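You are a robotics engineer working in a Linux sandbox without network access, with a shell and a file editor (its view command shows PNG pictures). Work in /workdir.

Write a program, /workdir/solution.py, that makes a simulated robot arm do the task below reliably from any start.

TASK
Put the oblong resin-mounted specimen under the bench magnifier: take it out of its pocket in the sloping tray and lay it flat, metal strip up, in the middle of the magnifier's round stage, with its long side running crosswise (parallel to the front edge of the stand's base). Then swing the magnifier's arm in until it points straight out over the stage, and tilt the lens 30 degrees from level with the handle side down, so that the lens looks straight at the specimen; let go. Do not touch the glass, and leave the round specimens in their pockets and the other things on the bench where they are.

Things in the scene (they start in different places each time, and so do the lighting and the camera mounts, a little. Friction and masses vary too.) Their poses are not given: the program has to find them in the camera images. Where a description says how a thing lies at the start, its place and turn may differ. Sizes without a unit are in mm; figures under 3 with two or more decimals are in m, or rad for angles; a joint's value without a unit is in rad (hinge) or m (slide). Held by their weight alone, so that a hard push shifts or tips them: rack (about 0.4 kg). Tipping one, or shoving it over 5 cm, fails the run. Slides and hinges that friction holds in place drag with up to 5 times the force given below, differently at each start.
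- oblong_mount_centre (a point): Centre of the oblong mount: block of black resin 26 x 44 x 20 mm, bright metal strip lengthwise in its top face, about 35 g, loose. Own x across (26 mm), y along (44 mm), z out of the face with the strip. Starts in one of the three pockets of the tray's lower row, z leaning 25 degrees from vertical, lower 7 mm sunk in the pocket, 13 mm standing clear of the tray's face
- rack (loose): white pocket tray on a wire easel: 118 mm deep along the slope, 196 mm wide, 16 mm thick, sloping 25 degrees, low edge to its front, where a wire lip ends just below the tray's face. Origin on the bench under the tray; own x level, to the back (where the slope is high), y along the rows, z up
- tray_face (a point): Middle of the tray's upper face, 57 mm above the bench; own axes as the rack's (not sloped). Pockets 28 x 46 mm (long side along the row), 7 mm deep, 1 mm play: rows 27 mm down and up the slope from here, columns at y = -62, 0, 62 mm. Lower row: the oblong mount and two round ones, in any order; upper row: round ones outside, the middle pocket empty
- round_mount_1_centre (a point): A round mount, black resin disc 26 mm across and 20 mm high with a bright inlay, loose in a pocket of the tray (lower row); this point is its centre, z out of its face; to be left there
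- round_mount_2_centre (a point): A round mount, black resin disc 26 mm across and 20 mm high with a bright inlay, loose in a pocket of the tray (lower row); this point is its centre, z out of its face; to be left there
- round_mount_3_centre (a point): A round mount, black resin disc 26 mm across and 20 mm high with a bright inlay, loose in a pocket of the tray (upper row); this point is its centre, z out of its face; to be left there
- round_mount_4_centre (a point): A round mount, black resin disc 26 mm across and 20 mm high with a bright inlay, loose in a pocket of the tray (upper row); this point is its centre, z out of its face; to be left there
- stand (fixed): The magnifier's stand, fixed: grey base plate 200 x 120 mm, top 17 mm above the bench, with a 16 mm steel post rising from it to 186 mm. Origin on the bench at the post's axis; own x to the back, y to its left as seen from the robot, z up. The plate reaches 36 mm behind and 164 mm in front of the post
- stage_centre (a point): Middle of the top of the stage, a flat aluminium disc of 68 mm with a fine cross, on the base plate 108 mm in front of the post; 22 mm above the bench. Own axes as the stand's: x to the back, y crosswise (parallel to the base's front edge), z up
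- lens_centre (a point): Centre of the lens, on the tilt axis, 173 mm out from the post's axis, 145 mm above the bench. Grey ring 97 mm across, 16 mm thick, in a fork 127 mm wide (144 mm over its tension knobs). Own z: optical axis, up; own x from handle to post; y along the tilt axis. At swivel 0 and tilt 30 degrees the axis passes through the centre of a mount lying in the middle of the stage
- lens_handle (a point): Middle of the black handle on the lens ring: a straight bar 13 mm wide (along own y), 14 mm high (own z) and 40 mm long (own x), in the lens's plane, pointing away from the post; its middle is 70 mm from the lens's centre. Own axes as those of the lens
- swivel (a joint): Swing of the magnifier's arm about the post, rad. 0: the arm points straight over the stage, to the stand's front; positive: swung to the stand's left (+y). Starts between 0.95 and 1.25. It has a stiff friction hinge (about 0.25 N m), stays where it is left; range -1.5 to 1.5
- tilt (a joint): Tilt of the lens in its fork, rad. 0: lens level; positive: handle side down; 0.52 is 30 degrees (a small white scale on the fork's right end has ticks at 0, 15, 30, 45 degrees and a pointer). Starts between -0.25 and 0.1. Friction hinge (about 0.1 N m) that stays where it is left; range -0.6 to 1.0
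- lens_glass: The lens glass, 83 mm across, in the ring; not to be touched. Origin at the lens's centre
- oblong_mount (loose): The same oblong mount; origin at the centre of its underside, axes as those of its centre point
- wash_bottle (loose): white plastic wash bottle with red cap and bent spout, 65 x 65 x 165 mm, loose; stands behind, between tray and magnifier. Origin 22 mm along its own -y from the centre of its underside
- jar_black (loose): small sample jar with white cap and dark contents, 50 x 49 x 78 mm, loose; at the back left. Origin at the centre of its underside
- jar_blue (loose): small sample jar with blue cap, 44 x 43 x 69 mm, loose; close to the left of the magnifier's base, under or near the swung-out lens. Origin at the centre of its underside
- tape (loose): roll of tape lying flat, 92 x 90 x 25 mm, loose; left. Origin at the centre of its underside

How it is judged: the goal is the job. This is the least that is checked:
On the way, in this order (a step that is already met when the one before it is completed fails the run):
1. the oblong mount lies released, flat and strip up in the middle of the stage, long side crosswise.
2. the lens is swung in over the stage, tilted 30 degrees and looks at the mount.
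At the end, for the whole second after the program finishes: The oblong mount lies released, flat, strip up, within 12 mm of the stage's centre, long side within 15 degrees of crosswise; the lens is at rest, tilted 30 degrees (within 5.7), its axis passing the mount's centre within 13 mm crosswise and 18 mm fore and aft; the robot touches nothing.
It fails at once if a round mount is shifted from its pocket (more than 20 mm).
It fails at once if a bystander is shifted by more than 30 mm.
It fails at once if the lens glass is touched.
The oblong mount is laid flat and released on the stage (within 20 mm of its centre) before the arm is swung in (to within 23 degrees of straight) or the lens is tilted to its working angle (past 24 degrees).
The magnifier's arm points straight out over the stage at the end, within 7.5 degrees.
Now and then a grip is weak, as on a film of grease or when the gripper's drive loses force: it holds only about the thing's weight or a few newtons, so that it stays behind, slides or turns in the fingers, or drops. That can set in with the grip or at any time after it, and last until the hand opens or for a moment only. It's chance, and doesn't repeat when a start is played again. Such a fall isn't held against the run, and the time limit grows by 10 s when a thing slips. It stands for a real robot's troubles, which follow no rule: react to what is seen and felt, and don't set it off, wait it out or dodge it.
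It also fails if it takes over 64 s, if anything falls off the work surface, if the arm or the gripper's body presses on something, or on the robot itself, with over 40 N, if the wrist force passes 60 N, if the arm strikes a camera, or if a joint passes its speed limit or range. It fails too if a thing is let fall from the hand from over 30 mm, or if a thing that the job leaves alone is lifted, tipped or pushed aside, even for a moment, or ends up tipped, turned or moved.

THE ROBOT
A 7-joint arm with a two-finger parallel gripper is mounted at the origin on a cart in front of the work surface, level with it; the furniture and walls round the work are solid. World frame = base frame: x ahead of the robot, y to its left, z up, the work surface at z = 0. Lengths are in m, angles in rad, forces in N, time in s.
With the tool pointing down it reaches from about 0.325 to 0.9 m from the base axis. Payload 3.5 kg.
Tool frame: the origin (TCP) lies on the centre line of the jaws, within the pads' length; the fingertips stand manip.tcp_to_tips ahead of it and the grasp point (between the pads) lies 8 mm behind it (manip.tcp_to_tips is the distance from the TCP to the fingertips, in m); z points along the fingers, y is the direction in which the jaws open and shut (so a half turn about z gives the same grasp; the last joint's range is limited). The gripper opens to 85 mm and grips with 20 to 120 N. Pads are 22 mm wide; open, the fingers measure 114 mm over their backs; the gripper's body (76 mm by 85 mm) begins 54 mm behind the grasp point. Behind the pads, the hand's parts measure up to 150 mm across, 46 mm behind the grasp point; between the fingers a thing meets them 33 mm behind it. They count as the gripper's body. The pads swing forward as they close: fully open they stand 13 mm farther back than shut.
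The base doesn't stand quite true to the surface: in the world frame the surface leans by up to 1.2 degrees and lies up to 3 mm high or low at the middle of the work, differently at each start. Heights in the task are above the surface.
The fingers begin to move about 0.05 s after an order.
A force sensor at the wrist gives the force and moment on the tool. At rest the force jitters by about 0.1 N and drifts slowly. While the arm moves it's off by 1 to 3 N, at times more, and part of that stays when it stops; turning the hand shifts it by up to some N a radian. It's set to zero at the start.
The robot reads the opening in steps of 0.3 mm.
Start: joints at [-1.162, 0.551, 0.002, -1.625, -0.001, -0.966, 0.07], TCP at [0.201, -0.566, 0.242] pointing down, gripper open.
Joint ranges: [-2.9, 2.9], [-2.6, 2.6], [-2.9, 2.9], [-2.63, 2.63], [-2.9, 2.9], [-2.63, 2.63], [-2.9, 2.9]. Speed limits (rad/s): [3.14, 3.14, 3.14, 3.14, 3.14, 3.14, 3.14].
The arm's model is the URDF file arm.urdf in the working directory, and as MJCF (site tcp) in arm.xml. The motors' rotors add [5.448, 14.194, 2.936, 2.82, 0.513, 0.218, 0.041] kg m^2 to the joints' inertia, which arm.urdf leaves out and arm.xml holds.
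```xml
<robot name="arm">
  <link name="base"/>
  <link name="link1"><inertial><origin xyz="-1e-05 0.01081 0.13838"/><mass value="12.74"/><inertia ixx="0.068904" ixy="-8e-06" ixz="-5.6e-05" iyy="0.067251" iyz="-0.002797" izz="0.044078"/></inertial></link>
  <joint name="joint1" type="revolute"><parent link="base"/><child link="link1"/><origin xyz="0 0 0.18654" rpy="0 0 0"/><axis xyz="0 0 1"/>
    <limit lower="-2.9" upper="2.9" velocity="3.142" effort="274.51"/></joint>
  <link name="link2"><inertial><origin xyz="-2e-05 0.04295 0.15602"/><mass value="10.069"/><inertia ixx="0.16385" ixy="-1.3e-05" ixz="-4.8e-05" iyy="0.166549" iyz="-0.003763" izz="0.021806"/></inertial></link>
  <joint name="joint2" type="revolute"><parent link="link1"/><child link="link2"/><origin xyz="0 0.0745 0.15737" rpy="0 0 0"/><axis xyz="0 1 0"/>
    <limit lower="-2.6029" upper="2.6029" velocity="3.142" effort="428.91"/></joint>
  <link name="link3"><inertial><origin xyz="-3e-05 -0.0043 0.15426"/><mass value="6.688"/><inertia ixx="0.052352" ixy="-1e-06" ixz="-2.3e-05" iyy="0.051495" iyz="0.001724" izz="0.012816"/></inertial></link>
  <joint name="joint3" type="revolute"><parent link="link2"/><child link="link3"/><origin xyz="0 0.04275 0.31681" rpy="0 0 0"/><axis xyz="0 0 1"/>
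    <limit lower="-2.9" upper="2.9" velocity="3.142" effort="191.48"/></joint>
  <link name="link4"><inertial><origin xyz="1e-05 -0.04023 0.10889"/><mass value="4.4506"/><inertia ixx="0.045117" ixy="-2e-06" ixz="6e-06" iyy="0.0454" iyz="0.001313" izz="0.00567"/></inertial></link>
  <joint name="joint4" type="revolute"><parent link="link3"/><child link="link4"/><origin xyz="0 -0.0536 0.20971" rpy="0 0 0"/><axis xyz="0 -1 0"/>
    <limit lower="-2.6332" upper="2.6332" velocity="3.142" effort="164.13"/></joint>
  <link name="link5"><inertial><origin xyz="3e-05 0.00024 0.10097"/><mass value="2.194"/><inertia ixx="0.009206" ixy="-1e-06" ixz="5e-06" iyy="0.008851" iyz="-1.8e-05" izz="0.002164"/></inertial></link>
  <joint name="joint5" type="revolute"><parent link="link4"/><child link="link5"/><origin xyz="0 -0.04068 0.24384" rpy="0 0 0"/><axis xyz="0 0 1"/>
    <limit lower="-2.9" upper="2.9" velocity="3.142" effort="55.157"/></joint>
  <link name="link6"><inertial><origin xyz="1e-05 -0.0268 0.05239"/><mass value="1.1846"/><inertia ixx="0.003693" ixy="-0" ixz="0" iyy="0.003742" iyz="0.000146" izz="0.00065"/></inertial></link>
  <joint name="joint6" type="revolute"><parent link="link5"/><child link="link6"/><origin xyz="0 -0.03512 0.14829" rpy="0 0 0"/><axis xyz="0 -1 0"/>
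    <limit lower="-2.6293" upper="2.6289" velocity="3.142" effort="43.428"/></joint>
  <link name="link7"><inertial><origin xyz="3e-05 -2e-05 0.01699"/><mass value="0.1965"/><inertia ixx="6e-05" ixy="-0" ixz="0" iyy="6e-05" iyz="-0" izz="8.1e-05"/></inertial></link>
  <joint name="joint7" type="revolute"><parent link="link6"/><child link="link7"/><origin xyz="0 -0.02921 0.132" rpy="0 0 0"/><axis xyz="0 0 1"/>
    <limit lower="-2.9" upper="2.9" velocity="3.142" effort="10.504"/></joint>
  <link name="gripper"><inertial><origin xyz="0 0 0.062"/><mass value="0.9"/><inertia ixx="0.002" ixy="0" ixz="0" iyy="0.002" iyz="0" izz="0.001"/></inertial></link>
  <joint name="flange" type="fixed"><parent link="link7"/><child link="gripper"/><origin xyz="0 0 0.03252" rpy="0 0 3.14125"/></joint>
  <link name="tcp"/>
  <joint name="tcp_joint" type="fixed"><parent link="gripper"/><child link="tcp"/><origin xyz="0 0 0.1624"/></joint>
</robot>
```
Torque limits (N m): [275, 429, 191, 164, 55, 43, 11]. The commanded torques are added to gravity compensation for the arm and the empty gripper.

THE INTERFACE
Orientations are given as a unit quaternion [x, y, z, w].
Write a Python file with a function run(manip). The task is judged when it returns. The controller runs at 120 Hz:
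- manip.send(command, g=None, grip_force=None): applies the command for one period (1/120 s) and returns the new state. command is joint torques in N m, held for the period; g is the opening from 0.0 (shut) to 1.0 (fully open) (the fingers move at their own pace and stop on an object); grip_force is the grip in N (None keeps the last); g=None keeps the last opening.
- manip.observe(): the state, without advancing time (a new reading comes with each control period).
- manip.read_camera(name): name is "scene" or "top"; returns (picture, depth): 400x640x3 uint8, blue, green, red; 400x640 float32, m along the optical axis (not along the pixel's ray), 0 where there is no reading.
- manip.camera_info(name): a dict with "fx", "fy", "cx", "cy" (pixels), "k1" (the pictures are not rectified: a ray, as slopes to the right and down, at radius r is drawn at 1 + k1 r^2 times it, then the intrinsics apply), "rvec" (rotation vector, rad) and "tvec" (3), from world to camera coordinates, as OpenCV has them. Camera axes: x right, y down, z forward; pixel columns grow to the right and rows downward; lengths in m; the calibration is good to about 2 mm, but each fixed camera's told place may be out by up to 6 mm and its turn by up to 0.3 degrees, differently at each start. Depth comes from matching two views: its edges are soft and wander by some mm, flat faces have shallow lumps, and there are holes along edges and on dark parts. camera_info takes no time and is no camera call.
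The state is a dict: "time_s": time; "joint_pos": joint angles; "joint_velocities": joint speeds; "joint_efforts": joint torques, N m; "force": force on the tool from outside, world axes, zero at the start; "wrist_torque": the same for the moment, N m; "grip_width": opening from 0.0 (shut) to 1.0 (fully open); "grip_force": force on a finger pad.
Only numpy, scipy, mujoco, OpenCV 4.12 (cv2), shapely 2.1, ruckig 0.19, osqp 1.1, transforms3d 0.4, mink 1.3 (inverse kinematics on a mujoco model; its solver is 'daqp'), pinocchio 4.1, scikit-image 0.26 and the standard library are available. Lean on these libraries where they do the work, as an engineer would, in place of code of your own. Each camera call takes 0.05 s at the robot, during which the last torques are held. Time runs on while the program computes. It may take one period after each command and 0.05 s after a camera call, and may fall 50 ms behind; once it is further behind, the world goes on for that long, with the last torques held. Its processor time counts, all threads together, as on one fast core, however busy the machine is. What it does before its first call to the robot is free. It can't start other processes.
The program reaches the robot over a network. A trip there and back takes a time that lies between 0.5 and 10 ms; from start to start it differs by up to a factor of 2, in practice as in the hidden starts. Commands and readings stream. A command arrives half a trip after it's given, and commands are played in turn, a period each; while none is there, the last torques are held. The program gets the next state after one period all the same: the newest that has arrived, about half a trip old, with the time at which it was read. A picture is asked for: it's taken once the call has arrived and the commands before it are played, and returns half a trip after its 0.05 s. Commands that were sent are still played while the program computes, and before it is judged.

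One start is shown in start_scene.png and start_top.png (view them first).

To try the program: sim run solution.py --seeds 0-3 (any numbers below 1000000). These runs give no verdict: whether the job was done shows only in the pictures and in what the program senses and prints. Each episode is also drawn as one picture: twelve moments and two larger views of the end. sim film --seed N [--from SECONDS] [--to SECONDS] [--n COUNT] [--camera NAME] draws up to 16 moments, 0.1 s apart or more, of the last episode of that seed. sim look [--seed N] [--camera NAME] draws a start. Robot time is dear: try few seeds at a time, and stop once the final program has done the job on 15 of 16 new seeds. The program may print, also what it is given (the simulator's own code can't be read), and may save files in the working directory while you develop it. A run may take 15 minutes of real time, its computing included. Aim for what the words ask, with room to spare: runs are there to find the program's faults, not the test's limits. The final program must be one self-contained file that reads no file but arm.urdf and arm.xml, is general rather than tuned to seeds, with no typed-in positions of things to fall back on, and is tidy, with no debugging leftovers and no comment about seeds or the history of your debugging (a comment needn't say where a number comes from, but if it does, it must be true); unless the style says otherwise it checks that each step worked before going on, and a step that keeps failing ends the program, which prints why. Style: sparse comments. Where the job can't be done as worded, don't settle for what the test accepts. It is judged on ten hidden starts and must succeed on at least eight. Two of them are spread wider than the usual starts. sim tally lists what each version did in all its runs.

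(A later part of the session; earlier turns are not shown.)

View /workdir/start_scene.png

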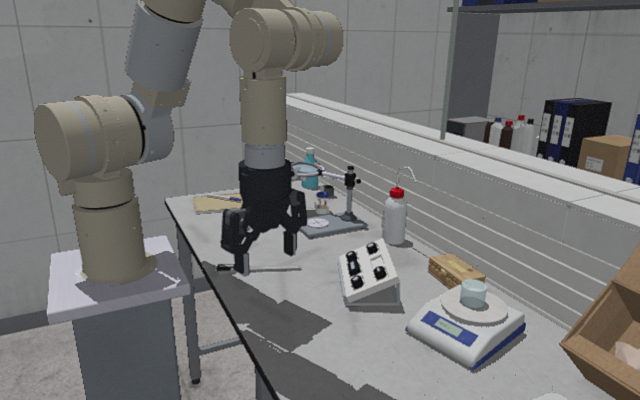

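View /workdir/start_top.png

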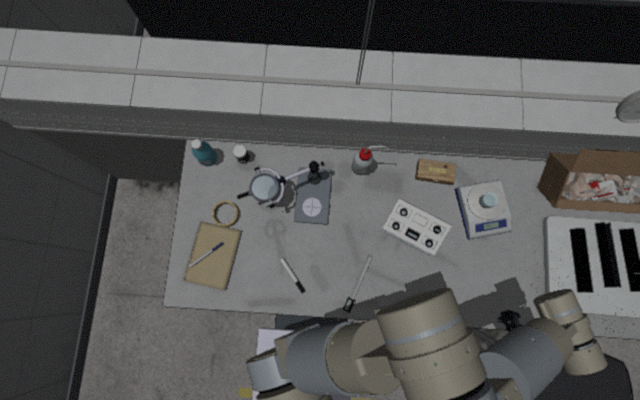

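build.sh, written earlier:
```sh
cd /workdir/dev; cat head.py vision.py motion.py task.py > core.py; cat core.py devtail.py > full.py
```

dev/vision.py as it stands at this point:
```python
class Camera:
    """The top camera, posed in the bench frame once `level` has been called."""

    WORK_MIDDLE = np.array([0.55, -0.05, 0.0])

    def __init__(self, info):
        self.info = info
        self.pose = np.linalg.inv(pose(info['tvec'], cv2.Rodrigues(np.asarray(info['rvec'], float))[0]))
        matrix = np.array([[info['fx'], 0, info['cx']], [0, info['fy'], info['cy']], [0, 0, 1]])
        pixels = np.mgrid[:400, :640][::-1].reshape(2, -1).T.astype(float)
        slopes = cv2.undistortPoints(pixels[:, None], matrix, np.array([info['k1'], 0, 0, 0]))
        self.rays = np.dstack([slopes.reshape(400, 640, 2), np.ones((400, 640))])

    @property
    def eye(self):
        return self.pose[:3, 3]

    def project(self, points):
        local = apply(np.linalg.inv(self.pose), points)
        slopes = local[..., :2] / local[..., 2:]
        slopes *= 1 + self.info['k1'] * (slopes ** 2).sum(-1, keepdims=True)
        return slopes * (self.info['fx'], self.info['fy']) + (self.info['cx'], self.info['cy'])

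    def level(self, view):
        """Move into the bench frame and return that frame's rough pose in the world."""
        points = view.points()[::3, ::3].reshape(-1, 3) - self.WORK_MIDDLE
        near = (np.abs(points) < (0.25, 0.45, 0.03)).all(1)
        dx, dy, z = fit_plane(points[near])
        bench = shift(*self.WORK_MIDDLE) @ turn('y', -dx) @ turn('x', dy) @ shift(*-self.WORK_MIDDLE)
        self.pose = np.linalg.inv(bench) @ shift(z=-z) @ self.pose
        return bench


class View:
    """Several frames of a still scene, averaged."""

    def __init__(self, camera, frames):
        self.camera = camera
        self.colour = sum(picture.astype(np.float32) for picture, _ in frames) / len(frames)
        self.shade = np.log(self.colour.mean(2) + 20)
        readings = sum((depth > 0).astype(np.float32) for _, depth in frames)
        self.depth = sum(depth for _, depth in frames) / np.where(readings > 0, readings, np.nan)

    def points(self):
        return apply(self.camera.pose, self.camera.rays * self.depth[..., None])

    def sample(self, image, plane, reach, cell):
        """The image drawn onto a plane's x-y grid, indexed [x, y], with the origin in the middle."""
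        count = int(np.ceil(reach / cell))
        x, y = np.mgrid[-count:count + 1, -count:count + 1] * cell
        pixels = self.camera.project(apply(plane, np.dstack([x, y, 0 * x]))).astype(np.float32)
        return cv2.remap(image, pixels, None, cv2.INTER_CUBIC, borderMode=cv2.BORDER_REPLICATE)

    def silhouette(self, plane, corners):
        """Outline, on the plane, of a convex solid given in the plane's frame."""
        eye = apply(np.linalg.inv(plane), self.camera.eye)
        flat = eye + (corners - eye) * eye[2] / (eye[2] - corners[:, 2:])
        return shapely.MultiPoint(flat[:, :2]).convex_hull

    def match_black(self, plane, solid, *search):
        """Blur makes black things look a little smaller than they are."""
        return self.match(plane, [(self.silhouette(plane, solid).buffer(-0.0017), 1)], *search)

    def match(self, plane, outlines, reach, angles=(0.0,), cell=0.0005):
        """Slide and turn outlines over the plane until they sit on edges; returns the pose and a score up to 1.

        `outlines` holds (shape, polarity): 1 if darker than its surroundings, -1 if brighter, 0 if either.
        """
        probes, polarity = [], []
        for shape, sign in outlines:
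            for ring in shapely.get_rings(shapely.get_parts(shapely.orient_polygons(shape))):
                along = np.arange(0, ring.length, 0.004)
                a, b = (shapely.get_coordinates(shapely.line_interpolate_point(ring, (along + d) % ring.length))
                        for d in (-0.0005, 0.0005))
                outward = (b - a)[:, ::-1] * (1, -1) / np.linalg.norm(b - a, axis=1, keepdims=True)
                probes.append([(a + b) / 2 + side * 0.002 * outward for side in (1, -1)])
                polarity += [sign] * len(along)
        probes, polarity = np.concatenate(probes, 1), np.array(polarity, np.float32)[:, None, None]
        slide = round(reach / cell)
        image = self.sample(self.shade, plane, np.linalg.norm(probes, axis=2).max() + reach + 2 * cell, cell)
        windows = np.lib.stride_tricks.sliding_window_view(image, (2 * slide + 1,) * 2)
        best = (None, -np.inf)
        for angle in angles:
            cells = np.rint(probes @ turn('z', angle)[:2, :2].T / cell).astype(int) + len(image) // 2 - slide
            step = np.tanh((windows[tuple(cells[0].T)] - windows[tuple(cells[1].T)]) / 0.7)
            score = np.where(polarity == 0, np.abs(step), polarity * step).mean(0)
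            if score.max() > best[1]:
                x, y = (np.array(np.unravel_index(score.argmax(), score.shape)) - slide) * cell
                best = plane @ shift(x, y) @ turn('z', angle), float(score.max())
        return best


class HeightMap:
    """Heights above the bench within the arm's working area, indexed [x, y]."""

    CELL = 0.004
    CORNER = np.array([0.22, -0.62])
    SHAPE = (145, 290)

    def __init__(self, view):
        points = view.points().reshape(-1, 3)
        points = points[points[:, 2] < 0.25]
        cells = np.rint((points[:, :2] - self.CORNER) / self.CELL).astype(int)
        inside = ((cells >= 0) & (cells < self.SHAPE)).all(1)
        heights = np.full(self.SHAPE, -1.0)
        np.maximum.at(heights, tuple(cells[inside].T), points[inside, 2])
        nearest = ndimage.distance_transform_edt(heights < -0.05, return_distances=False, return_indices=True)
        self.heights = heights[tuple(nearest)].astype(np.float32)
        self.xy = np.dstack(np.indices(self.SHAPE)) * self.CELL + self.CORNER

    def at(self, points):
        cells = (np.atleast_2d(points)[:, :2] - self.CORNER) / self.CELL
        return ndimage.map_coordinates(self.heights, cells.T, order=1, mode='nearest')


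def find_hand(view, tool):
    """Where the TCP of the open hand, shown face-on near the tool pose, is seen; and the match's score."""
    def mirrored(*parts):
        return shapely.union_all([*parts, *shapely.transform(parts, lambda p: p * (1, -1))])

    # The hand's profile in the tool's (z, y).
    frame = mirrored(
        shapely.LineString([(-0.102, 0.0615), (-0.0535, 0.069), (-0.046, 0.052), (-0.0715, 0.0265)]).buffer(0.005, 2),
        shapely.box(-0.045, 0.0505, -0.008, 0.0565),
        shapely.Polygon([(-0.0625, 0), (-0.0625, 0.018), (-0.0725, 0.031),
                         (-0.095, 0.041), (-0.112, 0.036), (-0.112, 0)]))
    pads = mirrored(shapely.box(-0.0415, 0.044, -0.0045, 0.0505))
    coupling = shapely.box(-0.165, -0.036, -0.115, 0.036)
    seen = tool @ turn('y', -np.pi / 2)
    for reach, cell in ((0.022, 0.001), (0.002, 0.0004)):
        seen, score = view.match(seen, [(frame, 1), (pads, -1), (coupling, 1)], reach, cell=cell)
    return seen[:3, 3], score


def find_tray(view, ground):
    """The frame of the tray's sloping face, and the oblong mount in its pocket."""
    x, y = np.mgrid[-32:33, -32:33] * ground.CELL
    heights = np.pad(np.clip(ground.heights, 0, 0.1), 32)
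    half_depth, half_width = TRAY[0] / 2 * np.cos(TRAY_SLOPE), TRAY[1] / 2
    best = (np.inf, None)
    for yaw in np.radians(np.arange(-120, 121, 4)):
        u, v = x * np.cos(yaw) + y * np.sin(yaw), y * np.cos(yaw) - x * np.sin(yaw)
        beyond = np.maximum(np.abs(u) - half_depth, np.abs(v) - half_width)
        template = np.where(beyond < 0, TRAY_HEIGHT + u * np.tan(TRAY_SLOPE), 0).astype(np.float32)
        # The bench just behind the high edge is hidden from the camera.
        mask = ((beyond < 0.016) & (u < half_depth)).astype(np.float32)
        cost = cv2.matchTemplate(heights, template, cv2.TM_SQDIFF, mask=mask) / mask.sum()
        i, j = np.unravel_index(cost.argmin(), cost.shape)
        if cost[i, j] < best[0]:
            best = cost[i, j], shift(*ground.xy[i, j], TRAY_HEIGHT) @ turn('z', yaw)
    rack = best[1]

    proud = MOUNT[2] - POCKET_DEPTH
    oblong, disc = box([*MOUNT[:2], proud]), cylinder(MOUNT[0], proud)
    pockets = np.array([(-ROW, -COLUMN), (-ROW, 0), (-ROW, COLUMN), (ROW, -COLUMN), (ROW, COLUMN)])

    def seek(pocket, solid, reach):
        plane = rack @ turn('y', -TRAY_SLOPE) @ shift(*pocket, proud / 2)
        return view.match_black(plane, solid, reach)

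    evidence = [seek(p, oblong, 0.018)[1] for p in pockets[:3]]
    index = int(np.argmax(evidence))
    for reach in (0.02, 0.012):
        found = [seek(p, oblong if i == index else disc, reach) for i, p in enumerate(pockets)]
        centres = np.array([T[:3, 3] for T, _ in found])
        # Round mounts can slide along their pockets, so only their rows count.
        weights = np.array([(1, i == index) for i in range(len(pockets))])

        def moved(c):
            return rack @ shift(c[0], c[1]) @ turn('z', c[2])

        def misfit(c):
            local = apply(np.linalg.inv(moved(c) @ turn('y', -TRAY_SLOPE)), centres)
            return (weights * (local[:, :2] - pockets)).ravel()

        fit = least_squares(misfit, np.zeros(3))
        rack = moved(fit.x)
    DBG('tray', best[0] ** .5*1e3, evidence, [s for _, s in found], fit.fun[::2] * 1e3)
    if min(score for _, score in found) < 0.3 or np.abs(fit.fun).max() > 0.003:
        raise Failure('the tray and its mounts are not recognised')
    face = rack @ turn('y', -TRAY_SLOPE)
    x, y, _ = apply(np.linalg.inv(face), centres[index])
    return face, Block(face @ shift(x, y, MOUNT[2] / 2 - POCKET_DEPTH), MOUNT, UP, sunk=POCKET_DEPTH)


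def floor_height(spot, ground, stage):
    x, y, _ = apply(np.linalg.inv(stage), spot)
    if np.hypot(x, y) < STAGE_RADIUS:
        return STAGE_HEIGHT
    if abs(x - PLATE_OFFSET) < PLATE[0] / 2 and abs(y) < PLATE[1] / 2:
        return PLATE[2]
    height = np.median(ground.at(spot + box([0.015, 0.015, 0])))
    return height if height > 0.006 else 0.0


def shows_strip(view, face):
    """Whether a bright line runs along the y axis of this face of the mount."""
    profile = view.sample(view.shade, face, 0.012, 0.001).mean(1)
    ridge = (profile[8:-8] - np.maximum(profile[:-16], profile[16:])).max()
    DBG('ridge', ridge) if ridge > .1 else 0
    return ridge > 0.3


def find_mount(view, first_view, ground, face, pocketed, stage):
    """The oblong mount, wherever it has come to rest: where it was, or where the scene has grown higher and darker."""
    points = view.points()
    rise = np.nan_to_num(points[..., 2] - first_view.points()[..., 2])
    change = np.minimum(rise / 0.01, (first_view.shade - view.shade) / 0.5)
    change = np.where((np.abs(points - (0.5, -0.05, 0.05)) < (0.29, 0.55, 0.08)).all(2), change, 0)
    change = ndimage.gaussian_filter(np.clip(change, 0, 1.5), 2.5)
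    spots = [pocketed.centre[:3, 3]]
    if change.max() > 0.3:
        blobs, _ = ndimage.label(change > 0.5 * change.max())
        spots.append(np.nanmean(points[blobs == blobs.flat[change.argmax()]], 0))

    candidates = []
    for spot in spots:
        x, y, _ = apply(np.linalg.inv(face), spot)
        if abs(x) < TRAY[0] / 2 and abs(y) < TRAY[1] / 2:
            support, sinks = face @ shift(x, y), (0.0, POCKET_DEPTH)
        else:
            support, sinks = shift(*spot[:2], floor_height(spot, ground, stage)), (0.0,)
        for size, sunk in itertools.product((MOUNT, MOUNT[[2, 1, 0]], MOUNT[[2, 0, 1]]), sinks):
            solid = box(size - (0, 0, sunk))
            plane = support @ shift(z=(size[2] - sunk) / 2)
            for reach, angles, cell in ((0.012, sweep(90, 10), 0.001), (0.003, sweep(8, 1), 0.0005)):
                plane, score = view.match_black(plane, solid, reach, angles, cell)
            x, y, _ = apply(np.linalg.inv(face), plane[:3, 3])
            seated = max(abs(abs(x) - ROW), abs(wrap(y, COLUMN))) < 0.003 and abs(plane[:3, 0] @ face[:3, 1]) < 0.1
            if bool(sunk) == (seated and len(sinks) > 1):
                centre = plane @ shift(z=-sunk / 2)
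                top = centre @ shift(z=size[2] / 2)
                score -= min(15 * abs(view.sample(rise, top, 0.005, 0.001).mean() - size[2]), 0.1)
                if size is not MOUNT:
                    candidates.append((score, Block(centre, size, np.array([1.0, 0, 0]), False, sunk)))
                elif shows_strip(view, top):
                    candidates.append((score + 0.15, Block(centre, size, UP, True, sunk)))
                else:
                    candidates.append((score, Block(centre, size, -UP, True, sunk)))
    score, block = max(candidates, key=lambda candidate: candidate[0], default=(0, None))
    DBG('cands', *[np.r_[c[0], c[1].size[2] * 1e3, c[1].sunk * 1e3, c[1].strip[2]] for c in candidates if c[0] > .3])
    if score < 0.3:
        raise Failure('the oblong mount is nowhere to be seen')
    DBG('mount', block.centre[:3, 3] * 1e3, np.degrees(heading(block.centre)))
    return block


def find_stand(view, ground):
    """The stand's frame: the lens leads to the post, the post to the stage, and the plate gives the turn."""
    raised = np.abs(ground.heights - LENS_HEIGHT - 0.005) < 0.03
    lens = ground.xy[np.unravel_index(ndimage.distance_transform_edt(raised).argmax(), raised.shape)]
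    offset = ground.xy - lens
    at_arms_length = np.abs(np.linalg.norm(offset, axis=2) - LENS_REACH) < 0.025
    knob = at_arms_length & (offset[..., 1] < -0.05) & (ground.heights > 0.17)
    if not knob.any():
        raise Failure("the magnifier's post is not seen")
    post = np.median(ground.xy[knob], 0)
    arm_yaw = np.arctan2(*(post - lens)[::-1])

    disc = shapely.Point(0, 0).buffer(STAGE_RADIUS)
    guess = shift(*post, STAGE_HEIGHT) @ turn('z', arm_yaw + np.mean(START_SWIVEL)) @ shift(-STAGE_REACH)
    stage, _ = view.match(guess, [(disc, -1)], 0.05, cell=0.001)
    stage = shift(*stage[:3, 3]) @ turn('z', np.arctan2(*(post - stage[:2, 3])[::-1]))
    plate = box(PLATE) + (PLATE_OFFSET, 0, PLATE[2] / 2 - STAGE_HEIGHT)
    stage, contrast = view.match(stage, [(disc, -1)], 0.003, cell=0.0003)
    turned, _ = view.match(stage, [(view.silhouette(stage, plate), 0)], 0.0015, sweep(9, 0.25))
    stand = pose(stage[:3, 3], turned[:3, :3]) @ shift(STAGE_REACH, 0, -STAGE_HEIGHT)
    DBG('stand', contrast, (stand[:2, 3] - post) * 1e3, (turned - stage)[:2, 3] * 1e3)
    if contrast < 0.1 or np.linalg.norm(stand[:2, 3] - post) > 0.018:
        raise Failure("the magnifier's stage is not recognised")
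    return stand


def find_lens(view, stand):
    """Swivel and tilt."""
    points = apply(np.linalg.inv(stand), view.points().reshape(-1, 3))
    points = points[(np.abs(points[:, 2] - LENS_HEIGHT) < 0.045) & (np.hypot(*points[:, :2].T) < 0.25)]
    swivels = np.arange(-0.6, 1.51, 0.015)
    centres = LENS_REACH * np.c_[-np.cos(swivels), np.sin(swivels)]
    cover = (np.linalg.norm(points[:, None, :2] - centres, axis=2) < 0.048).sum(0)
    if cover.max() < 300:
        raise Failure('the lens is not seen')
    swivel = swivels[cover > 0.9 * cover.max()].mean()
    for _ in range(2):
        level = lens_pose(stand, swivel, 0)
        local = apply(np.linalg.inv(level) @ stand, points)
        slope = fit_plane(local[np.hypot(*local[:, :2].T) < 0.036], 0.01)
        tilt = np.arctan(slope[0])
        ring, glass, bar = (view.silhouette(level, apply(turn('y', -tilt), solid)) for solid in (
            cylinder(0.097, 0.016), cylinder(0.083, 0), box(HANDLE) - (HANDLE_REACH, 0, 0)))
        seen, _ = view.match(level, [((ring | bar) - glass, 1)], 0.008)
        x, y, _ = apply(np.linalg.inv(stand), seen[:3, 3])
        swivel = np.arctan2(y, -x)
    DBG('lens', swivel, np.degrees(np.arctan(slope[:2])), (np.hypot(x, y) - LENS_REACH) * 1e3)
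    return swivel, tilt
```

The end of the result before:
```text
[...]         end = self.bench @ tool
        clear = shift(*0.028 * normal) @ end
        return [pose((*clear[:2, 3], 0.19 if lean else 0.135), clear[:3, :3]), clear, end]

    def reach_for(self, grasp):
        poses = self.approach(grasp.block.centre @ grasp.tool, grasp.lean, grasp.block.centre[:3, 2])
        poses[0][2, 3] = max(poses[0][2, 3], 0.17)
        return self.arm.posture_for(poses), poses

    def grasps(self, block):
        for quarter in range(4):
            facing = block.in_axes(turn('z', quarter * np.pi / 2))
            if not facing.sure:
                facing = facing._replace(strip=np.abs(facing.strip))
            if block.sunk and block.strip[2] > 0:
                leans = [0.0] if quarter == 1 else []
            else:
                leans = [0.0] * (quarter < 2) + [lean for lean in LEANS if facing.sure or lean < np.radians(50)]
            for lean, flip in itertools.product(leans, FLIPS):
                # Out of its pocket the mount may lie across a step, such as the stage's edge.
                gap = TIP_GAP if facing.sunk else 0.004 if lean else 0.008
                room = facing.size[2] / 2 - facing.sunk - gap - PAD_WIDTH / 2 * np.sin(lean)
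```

```bash
cd /workdir && sim run solution.py --seeds 200-203
```

```text
seed 200: ran (36.14 s, 0.55 s of it while the program computed)
  peaks (forces smoothed over 0.04 s; joint_speed as a share of its limit): {'wrist_N': 10.9, 'joint_speed': 0.47}
  printed:
    Mount laid 1.8 mm off centre and 0 degrees off crosswise.
    Lens at swivel -0.0 and tilt 32.5 degrees.
seed 201: ran (36.65 s, 0.53 s of it while the program computed)
  peaks (forces smoothed over 0.04 s; joint_speed as a share of its limit): {'wrist_N': 11.07, 'joint_speed': 0.48}
  printed:
    Mount laid 1.6 mm off centre and 0 degrees off crosswise.
    Lens at swivel 0.0 and tilt 30.4 degrees.
seed 202: ran (35.95 s, 0.53 s of it while the program computed)
  peaks (forces smoothed over 0.04 s; joint_speed as a share of its limit): {'wrist_N': 8.06, 'joint_speed': 0.47}
  printed:
    Mount laid 0.5 mm off centre and 2 degrees off crosswise.
    Lens at swivel 0.3 and tilt 28.7 degrees.
seed 203: ran (14.99 s, 0.49 s of it while the program computed)
  peaks (forces smoothed over 0.04 s; joint_speed as a share of its limit): {'wrist_N': 22.37, 'joint_speed': 0.47}
  printed:
    Stopped: the hand ran into something on its way
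seed 200 drawn, picture: /workdir/pics/film_76_200.png
seed 201 drawn, picture: /workdir/pics/film_76_201.png
seed 202 drawn, picture: /workdir/pics/film_76_202.png
seed 203 drawn, picture: /workdir/pics/film_76_203.png
4 run
```

View /workdir/pics/film_76_203.png

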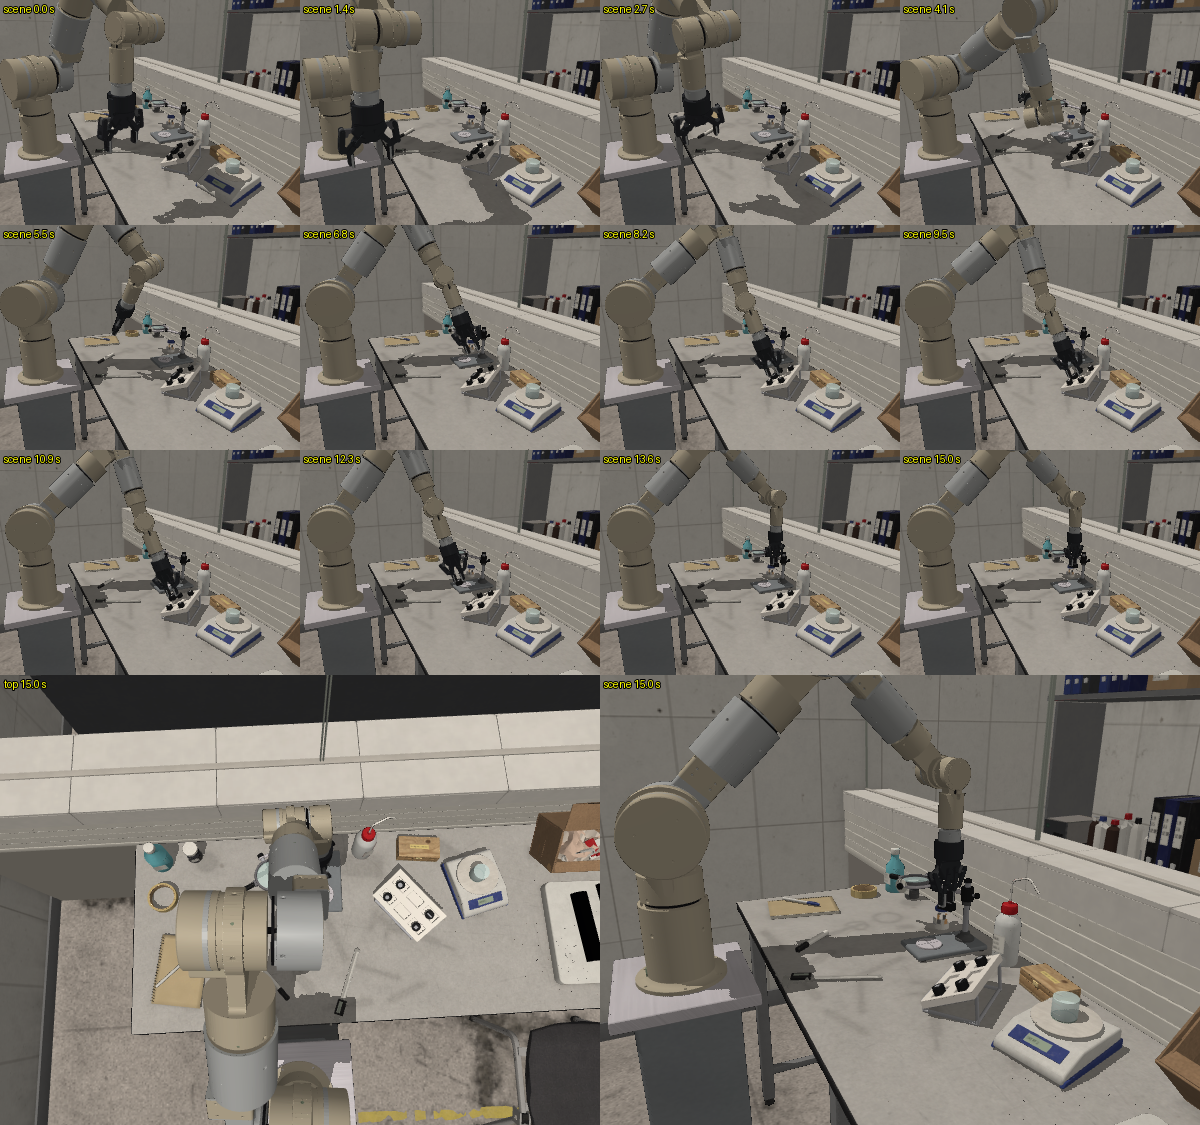

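```bash
cd /workdir && sim film --seed 203 --from 12.4 --to 15 --n 12 --camera scene; sim look --seed 203 --camera top; cat dev/build.sh; grep -n "DBG" dev/task.py dev/motion.py dev/vision.py | head -40
```

```text
picture: /workdir/pics/part_1_203.png
picture: /workdir/pics/look_1.png
cd /workdir/dev; cat head.py vision.py motion.py task.py > core.py; cat core.py devtail.py > full.py
cat full.py drop.py > fulldrop.py
dev/task.py:159:            DBG('hand', error * 1e3, score)
dev/task.py:172:        DBG('tray touch', error * 1e3)
dev/task.py:201:            DBG('grip', arm.width * 1e3, arm.state['grip_force'], (np.linalg.inv(landed) @ gripped)[:3, 3] * 1e3)
dev/task.py:208:                DBG('weak', arm.width * 1e3, arm.state['grip_force'])
dev/task.py:228:        DBG('strip side', strip)
dev/task.py:239:            DBG('place touch', error * 1e3, arm.width * 1e3, arm.state['grip_force'])
dev/task.py:248:        DBG('grasp', grasp.block.size * 1e3, grasp.block.strip, np.degrees(grasp.lean), q)
dev/task.py:258:            DBG('to', bool(finish), block.centre[:3, 3] * 1e3, np.degrees(heading(block.centre)), q)
dev/task.py:261:        DBG('release', arm.width * 1e3, arm.tool()[:3, 3] * 1e3)
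dev/task.py:278:            DBG('laid', error[:3, 3] * 1e3, np.degrees(wrap(heading(error), np.pi)))
dev/task.py:305:            DBG('weak handle', arm.width * 1e3, arm.state['grip_force'])
dev/task.py:309:        DBG('handle', arm.width * 1e3, arm.state['grip_force'], (np.linalg.inv(arc[0]) @ arm.tool())[:3, 3] * 1e3)
dev/task.py:312:        DBG('swung', arm.width * 1e3, arm.state['grip_force'], arm.state['force'], (np.linalg.inv(arc[-1]) @ arm.tool())[:3, 3] * 1e3)
dev/task.py:333:        DBG('pressed', arm.state['force'], (np.linalg.inv(arc[-1]) @ arm.tool())[:3, 3] * 1e3)
dev/vision.py:178:    DBG('tray', best[0] ** .5*1e3, evidence, [s for _, s in found], fit.fun[::2] * 1e3)
dev/vision.py:200:    DBG('ridge', ridge) if ridge > .1 else 0
dev/vision.py:241:    DBG('cands', *[np.r_[c[0], c[1].size[2] * 1e3, c[1].sunk * 1e3, c[1].strip[2]] for c in candidates if c[0] > .3])
dev/vision.py:244:    DBG('mount', block.centre[:3, 3] * 1e3, np.degrees(heading(block.centre)))
dev/vision.py:268:    DBG('stand', contrast, (stand[:2, 3] - post) * 1e3, (turned - stage)[:2, 3] * 1e3)
dev/vision.py:294:    DBG('lens', swivel, np.degrees(np.arctan(slope[:2])), (np.hypot(x, y) - LENS_REACH) * 1e3)
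```

View /workdir/pics/part_1_203.png

View /workdir/pics/look_1.png

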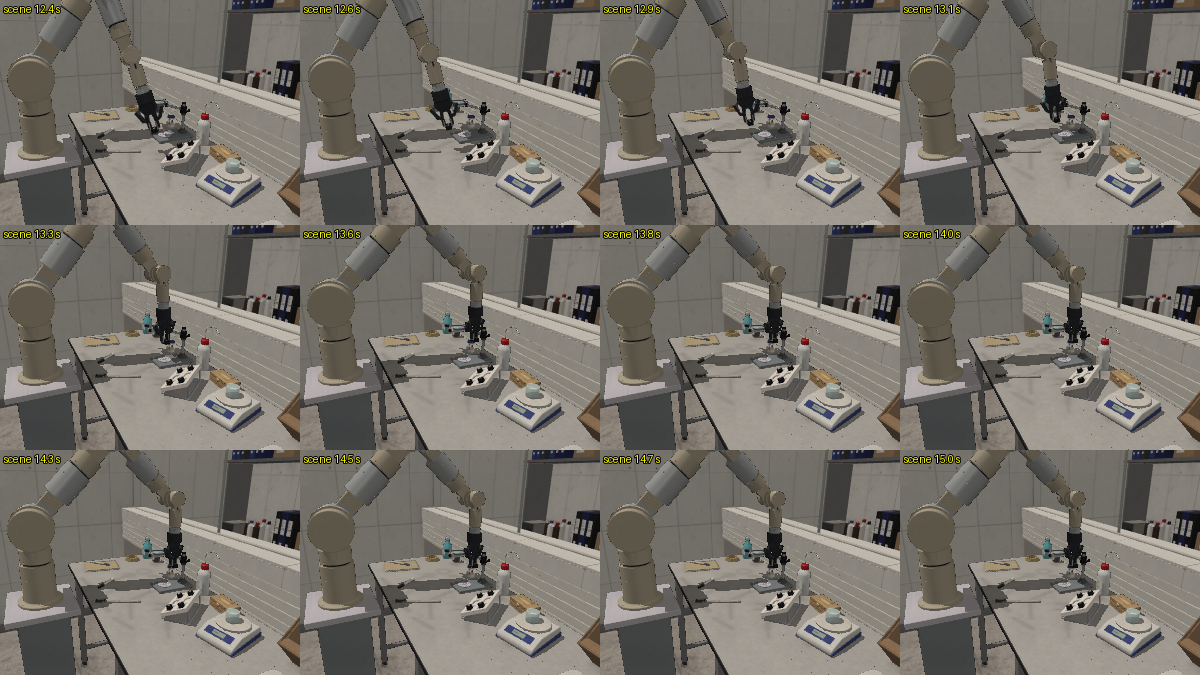

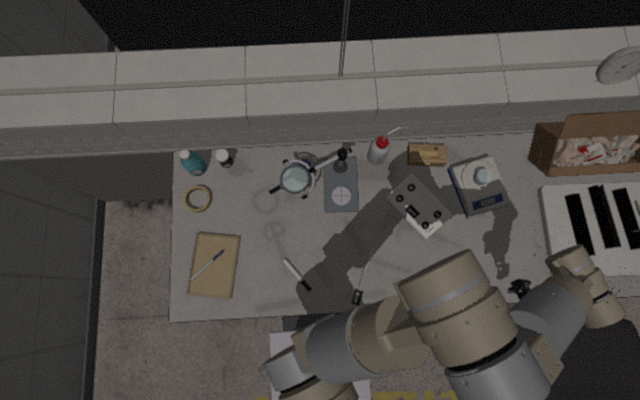

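```bash
cd /workdir && sh dev/build.sh && sim run dev/full.py --seeds 203; ls -t data | head -2; cat dev/lg.py; cat dev/devtail.py
```

```text
seed 203: ran (16.62 s, 0.47 s of it while the program computed)
  peaks (forces smoothed over 0.04 s; joint_speed as a share of its limit): {'wrist_N': 22.54, 'joint_speed': 0.47}
  printed:
    1.5 tray 9.15999984741211 [0.31, 0.75, 0.32] [0.76, 0.75, 0.65, 0.73, 0.71] [0.2, 0.2, 0.2, -0.3, -0.3]
    1.5 stand 0.14 [8.04, 8.13] [-1.74, 0.45]
    1.5 lens 0.93 [-7.89, -2.85] -2.47
    3.9 hand [-2.14, 7.5, -0.32] 0.45
    3.9 grasp [44.0, 26.0, 20.0] [0.0, 0.0, 1.0] 0.0 [-0.16, 0.64, -0.33, -2.01, -0.11, -0.12, -0.95]
    9.1 tray touch 2.77
    10.4 grip 25.48 15.42 [-0.22, 0.6, -0.59]
    The grip is weak; taking hold again.
    11.9 grip 24.52 49.71 [0.17, 0.88, -0.88]
    13.2 to True [699.99, -78.53, 32.0] 112.12 [-0.13, 0.81, 0.12, -1.42, -0.11, -0.91, -1.93]
    Stopped: the hand ran into something on its way
    key 0.00512
seed 203 drawn, picture: /workdir/pics/film_77_203.png
1 run
r0.00512.pkl
r0.00632.pkl
import sys,pickle
from core import *
d=pickle.load(open('/workdir/data/r%s.pkl'%sys.argv[1],'rb'));L=d['log'];a=Arm(type("M",(),{"observe":lambda s:{"joint_pos":np.zeros(7)}})());np.set_printoptions(precision=1,suppress=True,linewidth=200)
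for r in L[(L[:,0]>float(sys.argv[2]))&(L[:,0]<float(sys.argv[3]))][::int(sys.argv[4])]:
    p=a.fk(r[1:8])[:3,3];print('%.2f'%r[0],p*1e3,(a.fk(r[8:15])[:3,3]-p)*1e3,r[15:18],r[18:])

import pickle, time, os
_J=[None]; _LOG=[]; _VIEWS=[]; _TXT=[]
def DBG(*a):
    t=_J[0].state['time_s'] if _J[0] else 0
    print('%.1f'%t,*[x if isinstance(x,(str,bool)) else np.round(x,2).tolist() for x in a])
_step=Arm.step
def _s(self,*a):
    _J[0]=self; _step(self,*a); s=self.state
    _LOG.append(np.r_[s['time_s'],s['joint_pos'],self.target,s['force'],s['grip_width']*85,s['grip_force'],self.opening*1e3])
Arm.step=_s
_pic=Job.picture; _JOB=[]
def _p(self,*a):
    v=_pic(self,*a); _JOB[:]=[self]; _VIEWS.append((self.arm.state['time_s'],v.colour.astype('f2'),v.depth.astype('f4'))); return v
Job.picture=_p
_run=run
def run(m):
    try: _run(m)
    finally:
        j=_JOB[0]; sc=np.mean([m.read_camera('scene')[0] for _ in range(3)],0).astype('f2')
        key='%.5f'%m.camera_info('top')['tvec'][0]; print('key',key)
        pickle.dump(dict(log=np.array(_LOG),views=_VIEWS,scene=sc,info={c:m.camera_info(c) for c in('top','scene')},**{k:getattr(j,k,None) for k in('bench','stand','face')},pocketed=tuple(j.pocketed)),open('/workdir/data/r%s.pkl'%key,'wb'))
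```

```bash
cd /workdir/dev && ls; ls ../data | wc -l; cat > sv.py <<'E'
import sys,pickle
from core import *
def load(k,i=0):
    d=pickle.load(open('/workdir/data/%s'%k,'rb'))
    cam=Camera(d['info']['top']); t,c,z=d['views'][0]
    v=View(cam,[(c.astype('f4'),np.nan_to_num(z))]); cam.level(v); return d,cam,v
if __name__=='__main__':
    d,cam,v=load('r%s.pkl'%sys.argv[1])
    st=d['stand']; print(st[:3,3],np.degrees(heading(st)))
    img=cv2.resize(d['views'][0][1].astype('f4').clip(0,255).astype('u1'),None,fx=6,fy=6,interpolation=cv2.INTER_CUBIC)
    stage=st@shift(-STAGE_REACH,0,STAGE_HEIGHT)
    for P in (apply(stage,cylinder(.068,0)),apply(stage,box(PLATE)+(PLATE_OFFSET,0,PLATE[2]/2-STAGE_HEIGHT)),apply(st,[(0,0,.186)])):
        for p in cam.project(P): cv2.circle(img,tuple(np.int32(p*6+2.5)),2,(0,0,255),-1)
    cv2.imwrite('/workdir/pics/sv.png',img[120*6:250*6,250*6:410*6])
E
cd .. && PYTHONPATH=dev python dev/sv.py 0.00512
```

View /workdir/pics/sv.png

```text
arm.py
build.sh
cap.py
clear.py
common.py
core.py
dbg.py
devtail.py
drop.py
edge.py
edge.sh
ev.py
fd2.py
fd3.py
fe.py
final.sh
finaldrop.py
full.py
fulldrop.py
head.py
lg.py
motion.py
plan.py
plan2.py
showdrop.py
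t1.py
t1_tail.py
task.py
v.py
v2.py
vision.py
wide.py
33
Traceback (most recent call last):
  File "/workdir/dev/sv.py", line 2, in <module>
    from core import *
  File "/workdir/dev/core.py", line 10, in <module>
    import cv2
ModuleNotFoundError: No module named 'cv2'
```

```text
The path /workdir/pics/sv.png does not exist. Please provide a valid path.
```

```bash
cd /workdir; python dev/sv.py 0.00512
```

View /workdir/pics/sv.png

```text
[ 0.80004109 -0.03786549  0.        ] 22.117986506987776
```

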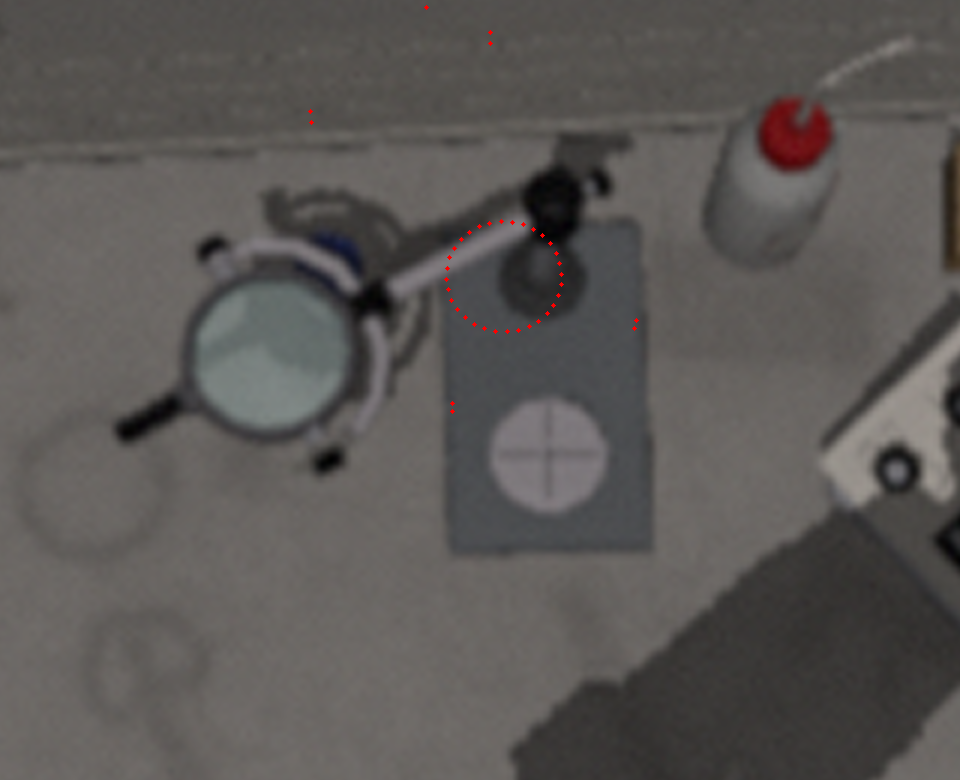

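```bash
cd /workdir; cat > dev/hm.py <<'E'
from sv import *
d,cam,v=load('r%s.pkl'%sys.argv[1]); g=HeightMap(v)
h=g.heights[::-1,::-1]
cv2.imwrite('/workdir/pics/hm.png',cv2.resize(cv2.applyColorMap(np.uint8(np.clip(h/0.25,0,1)*255),cv2.COLORMAP_TURBO),None,fx=4,fy=4,interpolation=0))
E
python dev/hm.py 0.00512; ls data; cat dev/cap.py
```

View /workdir/pics/hm.png

```text
hand.pkl
r-0.00238.pkl
r-0.00448.pkl
r-0.00694.pkl
r-0.00731.pkl
r-0.00744.pkl
r-0.01486.pkl
r-0.01681.pkl
r-0.01710.pkl
r-0.02906.pkl
r-0.03437.pkl
r-0.03562.pkl
r-0.03625.pkl
r-0.03851.pkl
r-0.03887.pkl
r-0.04462.pkl
r-0.04890.pkl
r-0.04984.pkl
r-0.06418.pkl
r0.00512.pkl
r0.00632.pkl
r0.01029.pkl
r0.02189.pkl
r0.02576.pkl
s0.pkl
s1.pkl
s2.pkl
s3.pkl
s4.pkl
s5.pkl
s6.pkl
s7.pkl
t1.pkl
import numpy as np, pickle, time, os
def run(m):
    s=m.observe(); print(s); print(m.tcp_to_tips, [a for a in dir(m) if not a.startswith('_')])
    out={'info':{c:m.camera_info(c) for c in('scene','top')},'scene':[], 'top':[], 'q':s['joint_pos']}
    for i in range(6):
        for c in ('scene','top'):
            out[c].append(m.read_camera(c))
    s=m.send(np.zeros(7)); print(s); print(out['info'])
    n=len(os.listdir('/workdir/data'))
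    pickle.dump(out,open('/workdir/data/cap_%d_%d.pkl'%(int(time.time()*1000),os.getpid()),'wb'))
```

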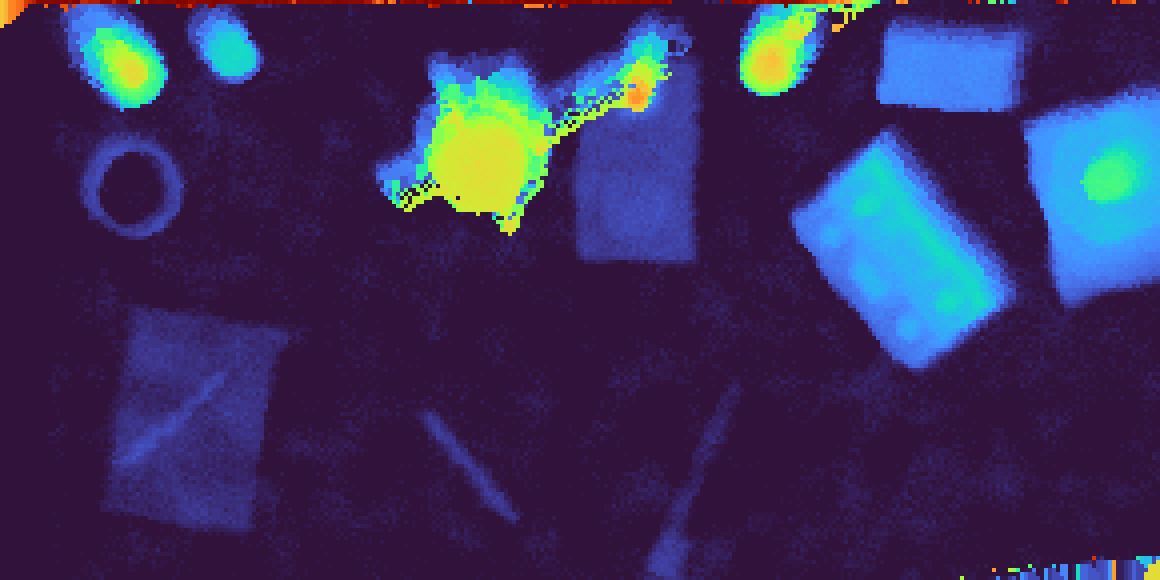

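```bash
cd /workdir; python - <<'E'
s=open('dev/vision.py').read()
a=s.index('def find_stand'); b=s.index('def find_lens')
print(s[a:b])
new='''def find_stand(view, ground):
    """The stand's frame: the lens leads to the plate, the plate to post and stage, and its edges give the turn."""
    raised = np.abs(ground.heights - LENS_HEIGHT - 0.005) < 0.03
    lens = ground.xy[np.unravel_index(ndimage.distance_transform_edt(raised).argmax(), raised.shape)]
    # Heights of the plate's front part and of the bench round it, in the stand's frame.
    x, y = np.mgrid[-0.194:-0.05:0.012, -0.09:0.091:0.012].reshape(2, -1)
    patch = np.c_[x, y, 0 * x]
    expected = PLATE[2] * ((x > PLATE_OFFSET - STAGE_REACH - PLATE[0] / 2) & (np.abs(y) < PLATE[1] / 2))

    def misfit(stand):
        plate = np.minimum(np.abs(ground.at(apply(stand, patch)) - expected) / PLATE[2], 1).mean()
        return plate + 0.2 * (ground.at(stand[:3, 3])[0] < 0.1)

    rough = min((shift(*lens) @ turn('z', yaw - swivel) @ shift(LENS_REACH) @ turn('z', swivel)
                 for yaw in sweep(60, 4) for swivel in np.arange(0.7, 1.5, 0.05)), key=misfit)
    knob = (np.linalg.norm(ground.xy - rough[:2, 3], axis=2) < 0.028) & (np.abs(ground.heights - 0.19) < 0.022)
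    if not knob.any():
        raise Failure("the magnifier's post is not seen")
    post = np.median(ground.xy[knob], 0)

    disc = shapely.Point(0, 0).buffer(STAGE_RADIUS)
    stage, _ = view.match(rough @ shift(-STAGE_REACH, 0, STAGE_HEIGHT), [(disc, -1)], 0.025, cell=0.001)
    stage = shift(*stage[:3, 3]) @ turn('z', np.arctan2(*(post - stage[:2, 3])[::-1]))
    plate = box(PLATE) + (PLATE_OFFSET, 0, PLATE[2] / 2 - STAGE_HEIGHT)
    stage, contrast = view.match(stage, [(disc, -1)], 0.003, cell=0.0003)
    turned, _ = view.match(stage, [(view.silhouette(stage, plate), 0)], 0.0015, sweep(9, 0.25))
    stand = pose(stage[:3, 3], turned[:3, :3]) @ shift(STAGE_REACH, 0, -STAGE_HEIGHT)
    DBG('stand', contrast, misfit(rough), misfit(stand), (stand[:2, 3] - post) * 1e3, (stand - rough)[:2, 3] * 1e3, np.degrees(heading(stand) - heading(rough)))
    if contrast < 0.1 or misfit(stand) > 0.3 or np.linalg.norm(stand[:2, 3] - post) > 0.018:
        raise Failure("the magnifier's stage is not recognised")
    return stand


'''
open('dev/vision.py','w').write(s[:a]+new+s[b:])
E
grep -n START_SWIVEL dev/{head,vision,motion,task}.py
sh dev/build.sh
cat > dev/surv_tail.py <<'E'
def run(m):
    j=Job(m)
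    try:
        j.survey()
    except Failure as e: print('Stopped',e)
    key='%.5f'%m.camera_info('top')['tvec'][0]; print('key',key)
    pickle.dump(dict(views=_VIEWS,info={c:m.camera_info(c) for c in('top','scene')},stand=getattr(j,'stand',None)),open('/workdir/data/v%s.pkl'%key,'wb'))
E
cat dev/full.py dev/surv_tail.py > dev/surv.py
cat > dev/allst.py <<'E'
from sv import *
import core,glob,os,time
core.DBG=lambda *a: print(*[x if isinstance(x,str) else np.round(x,2).tolist() for x in a],end=' | ') if a[0] in sys.argv[2:] else 0
for f in sorted(glob.glob('/workdir/data/%s*.pkl'%sys.argv[1])):
    d,cam,v=load(os.path.basename(f)); g=HeightMap(v); t=time.process_time()
    try:
        st=find_stand(v,g); t=time.process_time()-t
        print(os.path.basename(f),(st[:2,3]*1e3).round(),np.degrees(heading(st)).round(1),'d',((st-d['stand'])[:2,3]*1e3).round(1),'%.2fs'%t)
    except Failure as e: print(f,e)
E
python dev/allst.py r stand
```

```text
def find_stand(view, ground):
    """The stand's frame: the lens leads to the post, the post to the stage, and the plate gives the turn."""
    raised = np.abs(ground.heights - LENS_HEIGHT - 0.005) < 0.03
    lens = ground.xy[np.unravel_index(ndimage.distance_transform_edt(raised).argmax(), raised.shape)]
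    offset = ground.xy - lens
    at_arms_length = np.abs(np.linalg.norm(offset, axis=2) - LENS_REACH) < 0.025
    knob = at_arms_length & (offset[..., 1] < -0.05) & (ground.heights > 0.17)
    if not knob.any():
        raise Failure("the magnifier's post is not seen")
    post = np.median(ground.xy[knob], 0)
    arm_yaw = np.arctan2(*(post - lens)[::-1])

    disc = shapely.Point(0, 0).buffer(STAGE_RADIUS)
    guess = shift(*post, STAGE_HEIGHT) @ turn('z', arm_yaw + np.mean(START_SWIVEL)) @ shift(-STAGE_REACH)
    stage, _ = view.match(guess, [(disc, -1)], 0.05, cell=0.001)
    stage = shift(*stage[:3, 3]) @ turn('z', np.arctan2(*(post - stage[:2, 3])[::-1]))
    plate = box(PLATE) + (PLATE_OFFSET, 0, PLATE[2] / 2 - STAGE_HEIGHT)
    stage, contrast = view.match(stage, [(disc, -1)], 0.003, cell=0.0003)
    turned, _ = view.match(stage, [(view.silhouette(stage, plate), 0)], 0.0015, sweep(9, 0.25))
    stand = pose(stage[:3, 3], turned[:3, :3]) @ shift(STAGE_REACH, 0, -STAGE_HEIGHT)
    DBG('stand', contrast, (stand[:2, 3] - post) * 1e3, (turned - stage)[:2, 3] * 1e3)
    if contrast < 0.1 or np.linalg.norm(stand[:2, 3] - post) > 0.018:
        raise Failure("the magnifier's stage is not recognised")
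    return stand



dev/head.py:36:START_SWIVEL = (0.95, 1.25)
stand 0.36 0.12 0.11 [0.27, -0.17] [0.74, 3.1] 3.11 | r-0.00238.pkl [704.   8.] -0.9 d [-0.2  0.3] 0.12s
stand 0.31 0.16 0.15 [-1.85, -1.88] [-1.32, -2.3] -1.22 | r-0.00448.pkl [700. 116.] -1.2 d [ 0.  -0.3] 0.09s
stand 0.27 0.12 0.12 [0.68, -1.88] [-2.01, -0.64] -0.87 | r-0.00694.pkl [685. -34.] -0.9 d [ 0.2 -0.8] 0.08s
stand 0.33 0.16 0.15 [0.54, 2.62] [-1.93, -3.2] -3.97 | r-0.00731.pkl [637.  -5.] -4.0 d [0.2 0.3] 0.08s
stand 0.33 0.13 0.13 [0.12, 4.56] [0.64, -0.99] -0.67 | r-0.00744.pkl [668.  53.] -4.7 d [-0.1 -0.6] 0.08s
stand 0.27 0.16 0.16 [1.56, 0.84] [6.39, 2.6] 0.58 | r-0.01486.pkl [634.   9.] 8.6 d [-0.   0.5] 0.08s
stand 0.31 0.13 0.13 [2.1, -3.53] [2.62, -1.07] 0.44 | r-0.01681.pkl [618.  24.] -3.6 d [-0.1 -0. ] 0.08s
stand 0.32 0.14 0.13 [4.59, -2.15] [-1.36, 1.62] -0.44 | r-0.01710.pkl [609. -54.] 11.6 d [ 0.1 -0.3] 0.09s
stand 0.29 0.14 0.15 [0.69, -4.3] [5.16, -5.03] -2.47 | r-0.02906.pkl [701.  32.] -6.5 d [ 0.  -1.4] 0.09s
stand 0.34 0.17 0.17 [-1.87, -1.07] [1.79, -1.37] -0.79 | r-0.03437.pkl [666.  75.] 3.2 d [ 0.  -0.8] 0.08s
stand 0.24 0.15 0.15 [2.38, 0.32] [0.98, 4.02] 0.57 | r-0.03562.pkl [696.  72.] -3.4 d [0.3 0.6] 0.08s
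stand 0.28 0.13 0.13 [-2.33, -0.3] [3.0, 1.61] -0.05 | r-0.03625.pkl [642. -36.] -0.0 d [-0.  -0.3] 0.08s
stand 0.3 0.13 0.12 [-1.13, 0.3] [-2.15, -5.07] -5.39 | r-0.03851.pkl [635.  60.] 2.6 d [-0.3 -0.6] 0.08s
stand 0.33 0.12 0.13 [0.65, -0.04] [1.17, 2.41] 0.26 | r-0.03887.pkl [633. -48.] -3.7 d [-0.2  0. ] 0.08s
stand 0.27 0.14 0.13 [0.35, 0.02] [-2.13, 6.2] 2.76 | r-0.04462.pkl [696.  -8.] 2.8 d [-0.1  2. ] 0.08s
stand 0.3 0.14 0.14 [-1.4, -1.84] [1.09, -1.24] -0.01 | r-0.04890.pkl [731. -14.] 4.0 d [-0.1 -0.1] 0.08s
stand 0.38 0.15 0.15 [-0.4, -2.12] [4.44, 1.64] -2.28 | r-0.04984.pkl [712.  44.] 5.7 d [ 0.2 -0.9] 0.08s
stand 0.19 0.14 0.13 [-1.83, -0.98] [-0.31, 1.2] 0.64 | r-0.06418.pkl [598.  15.] 0.6 d [-0.2  0.5] 0.08s
stand 0.32 0.15 0.13 [-1.08, -0.45] [-4.61, 2.83] 2.38 | r0.00512.pkl [ 699. -100.] -1.6 d [-101.1  -62.6] 0.08s
stand 0.25 0.14 0.15 [1.17, -0.77] [-1.3, 1.41] -0.15 | r0.00632.pkl [617.  43.] -0.2 d [-0.1 -0. ] 0.08s
stand 0.2 0.16 0.16 [0.58, 2.61] [-2.82, -1.69] -0.62 | r0.01029.pkl [673.  35.] -4.6 d [-0.1  0. ] 0.08s
stand 0.32 0.15 0.15 [3.57, -1.83] [-2.56, -1.21] -0.45 | r0.02189.pkl [700. -62.] 7.6 d [-0. -0.] 0.08s
stand 0.36 0.16 0.16 [-0.05, 0.65] [0.47, 1.1] 0.76 | r0.02576.pkl [ 624. -121.] -3.2 d [-0.1  0.1] 0.08s
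```

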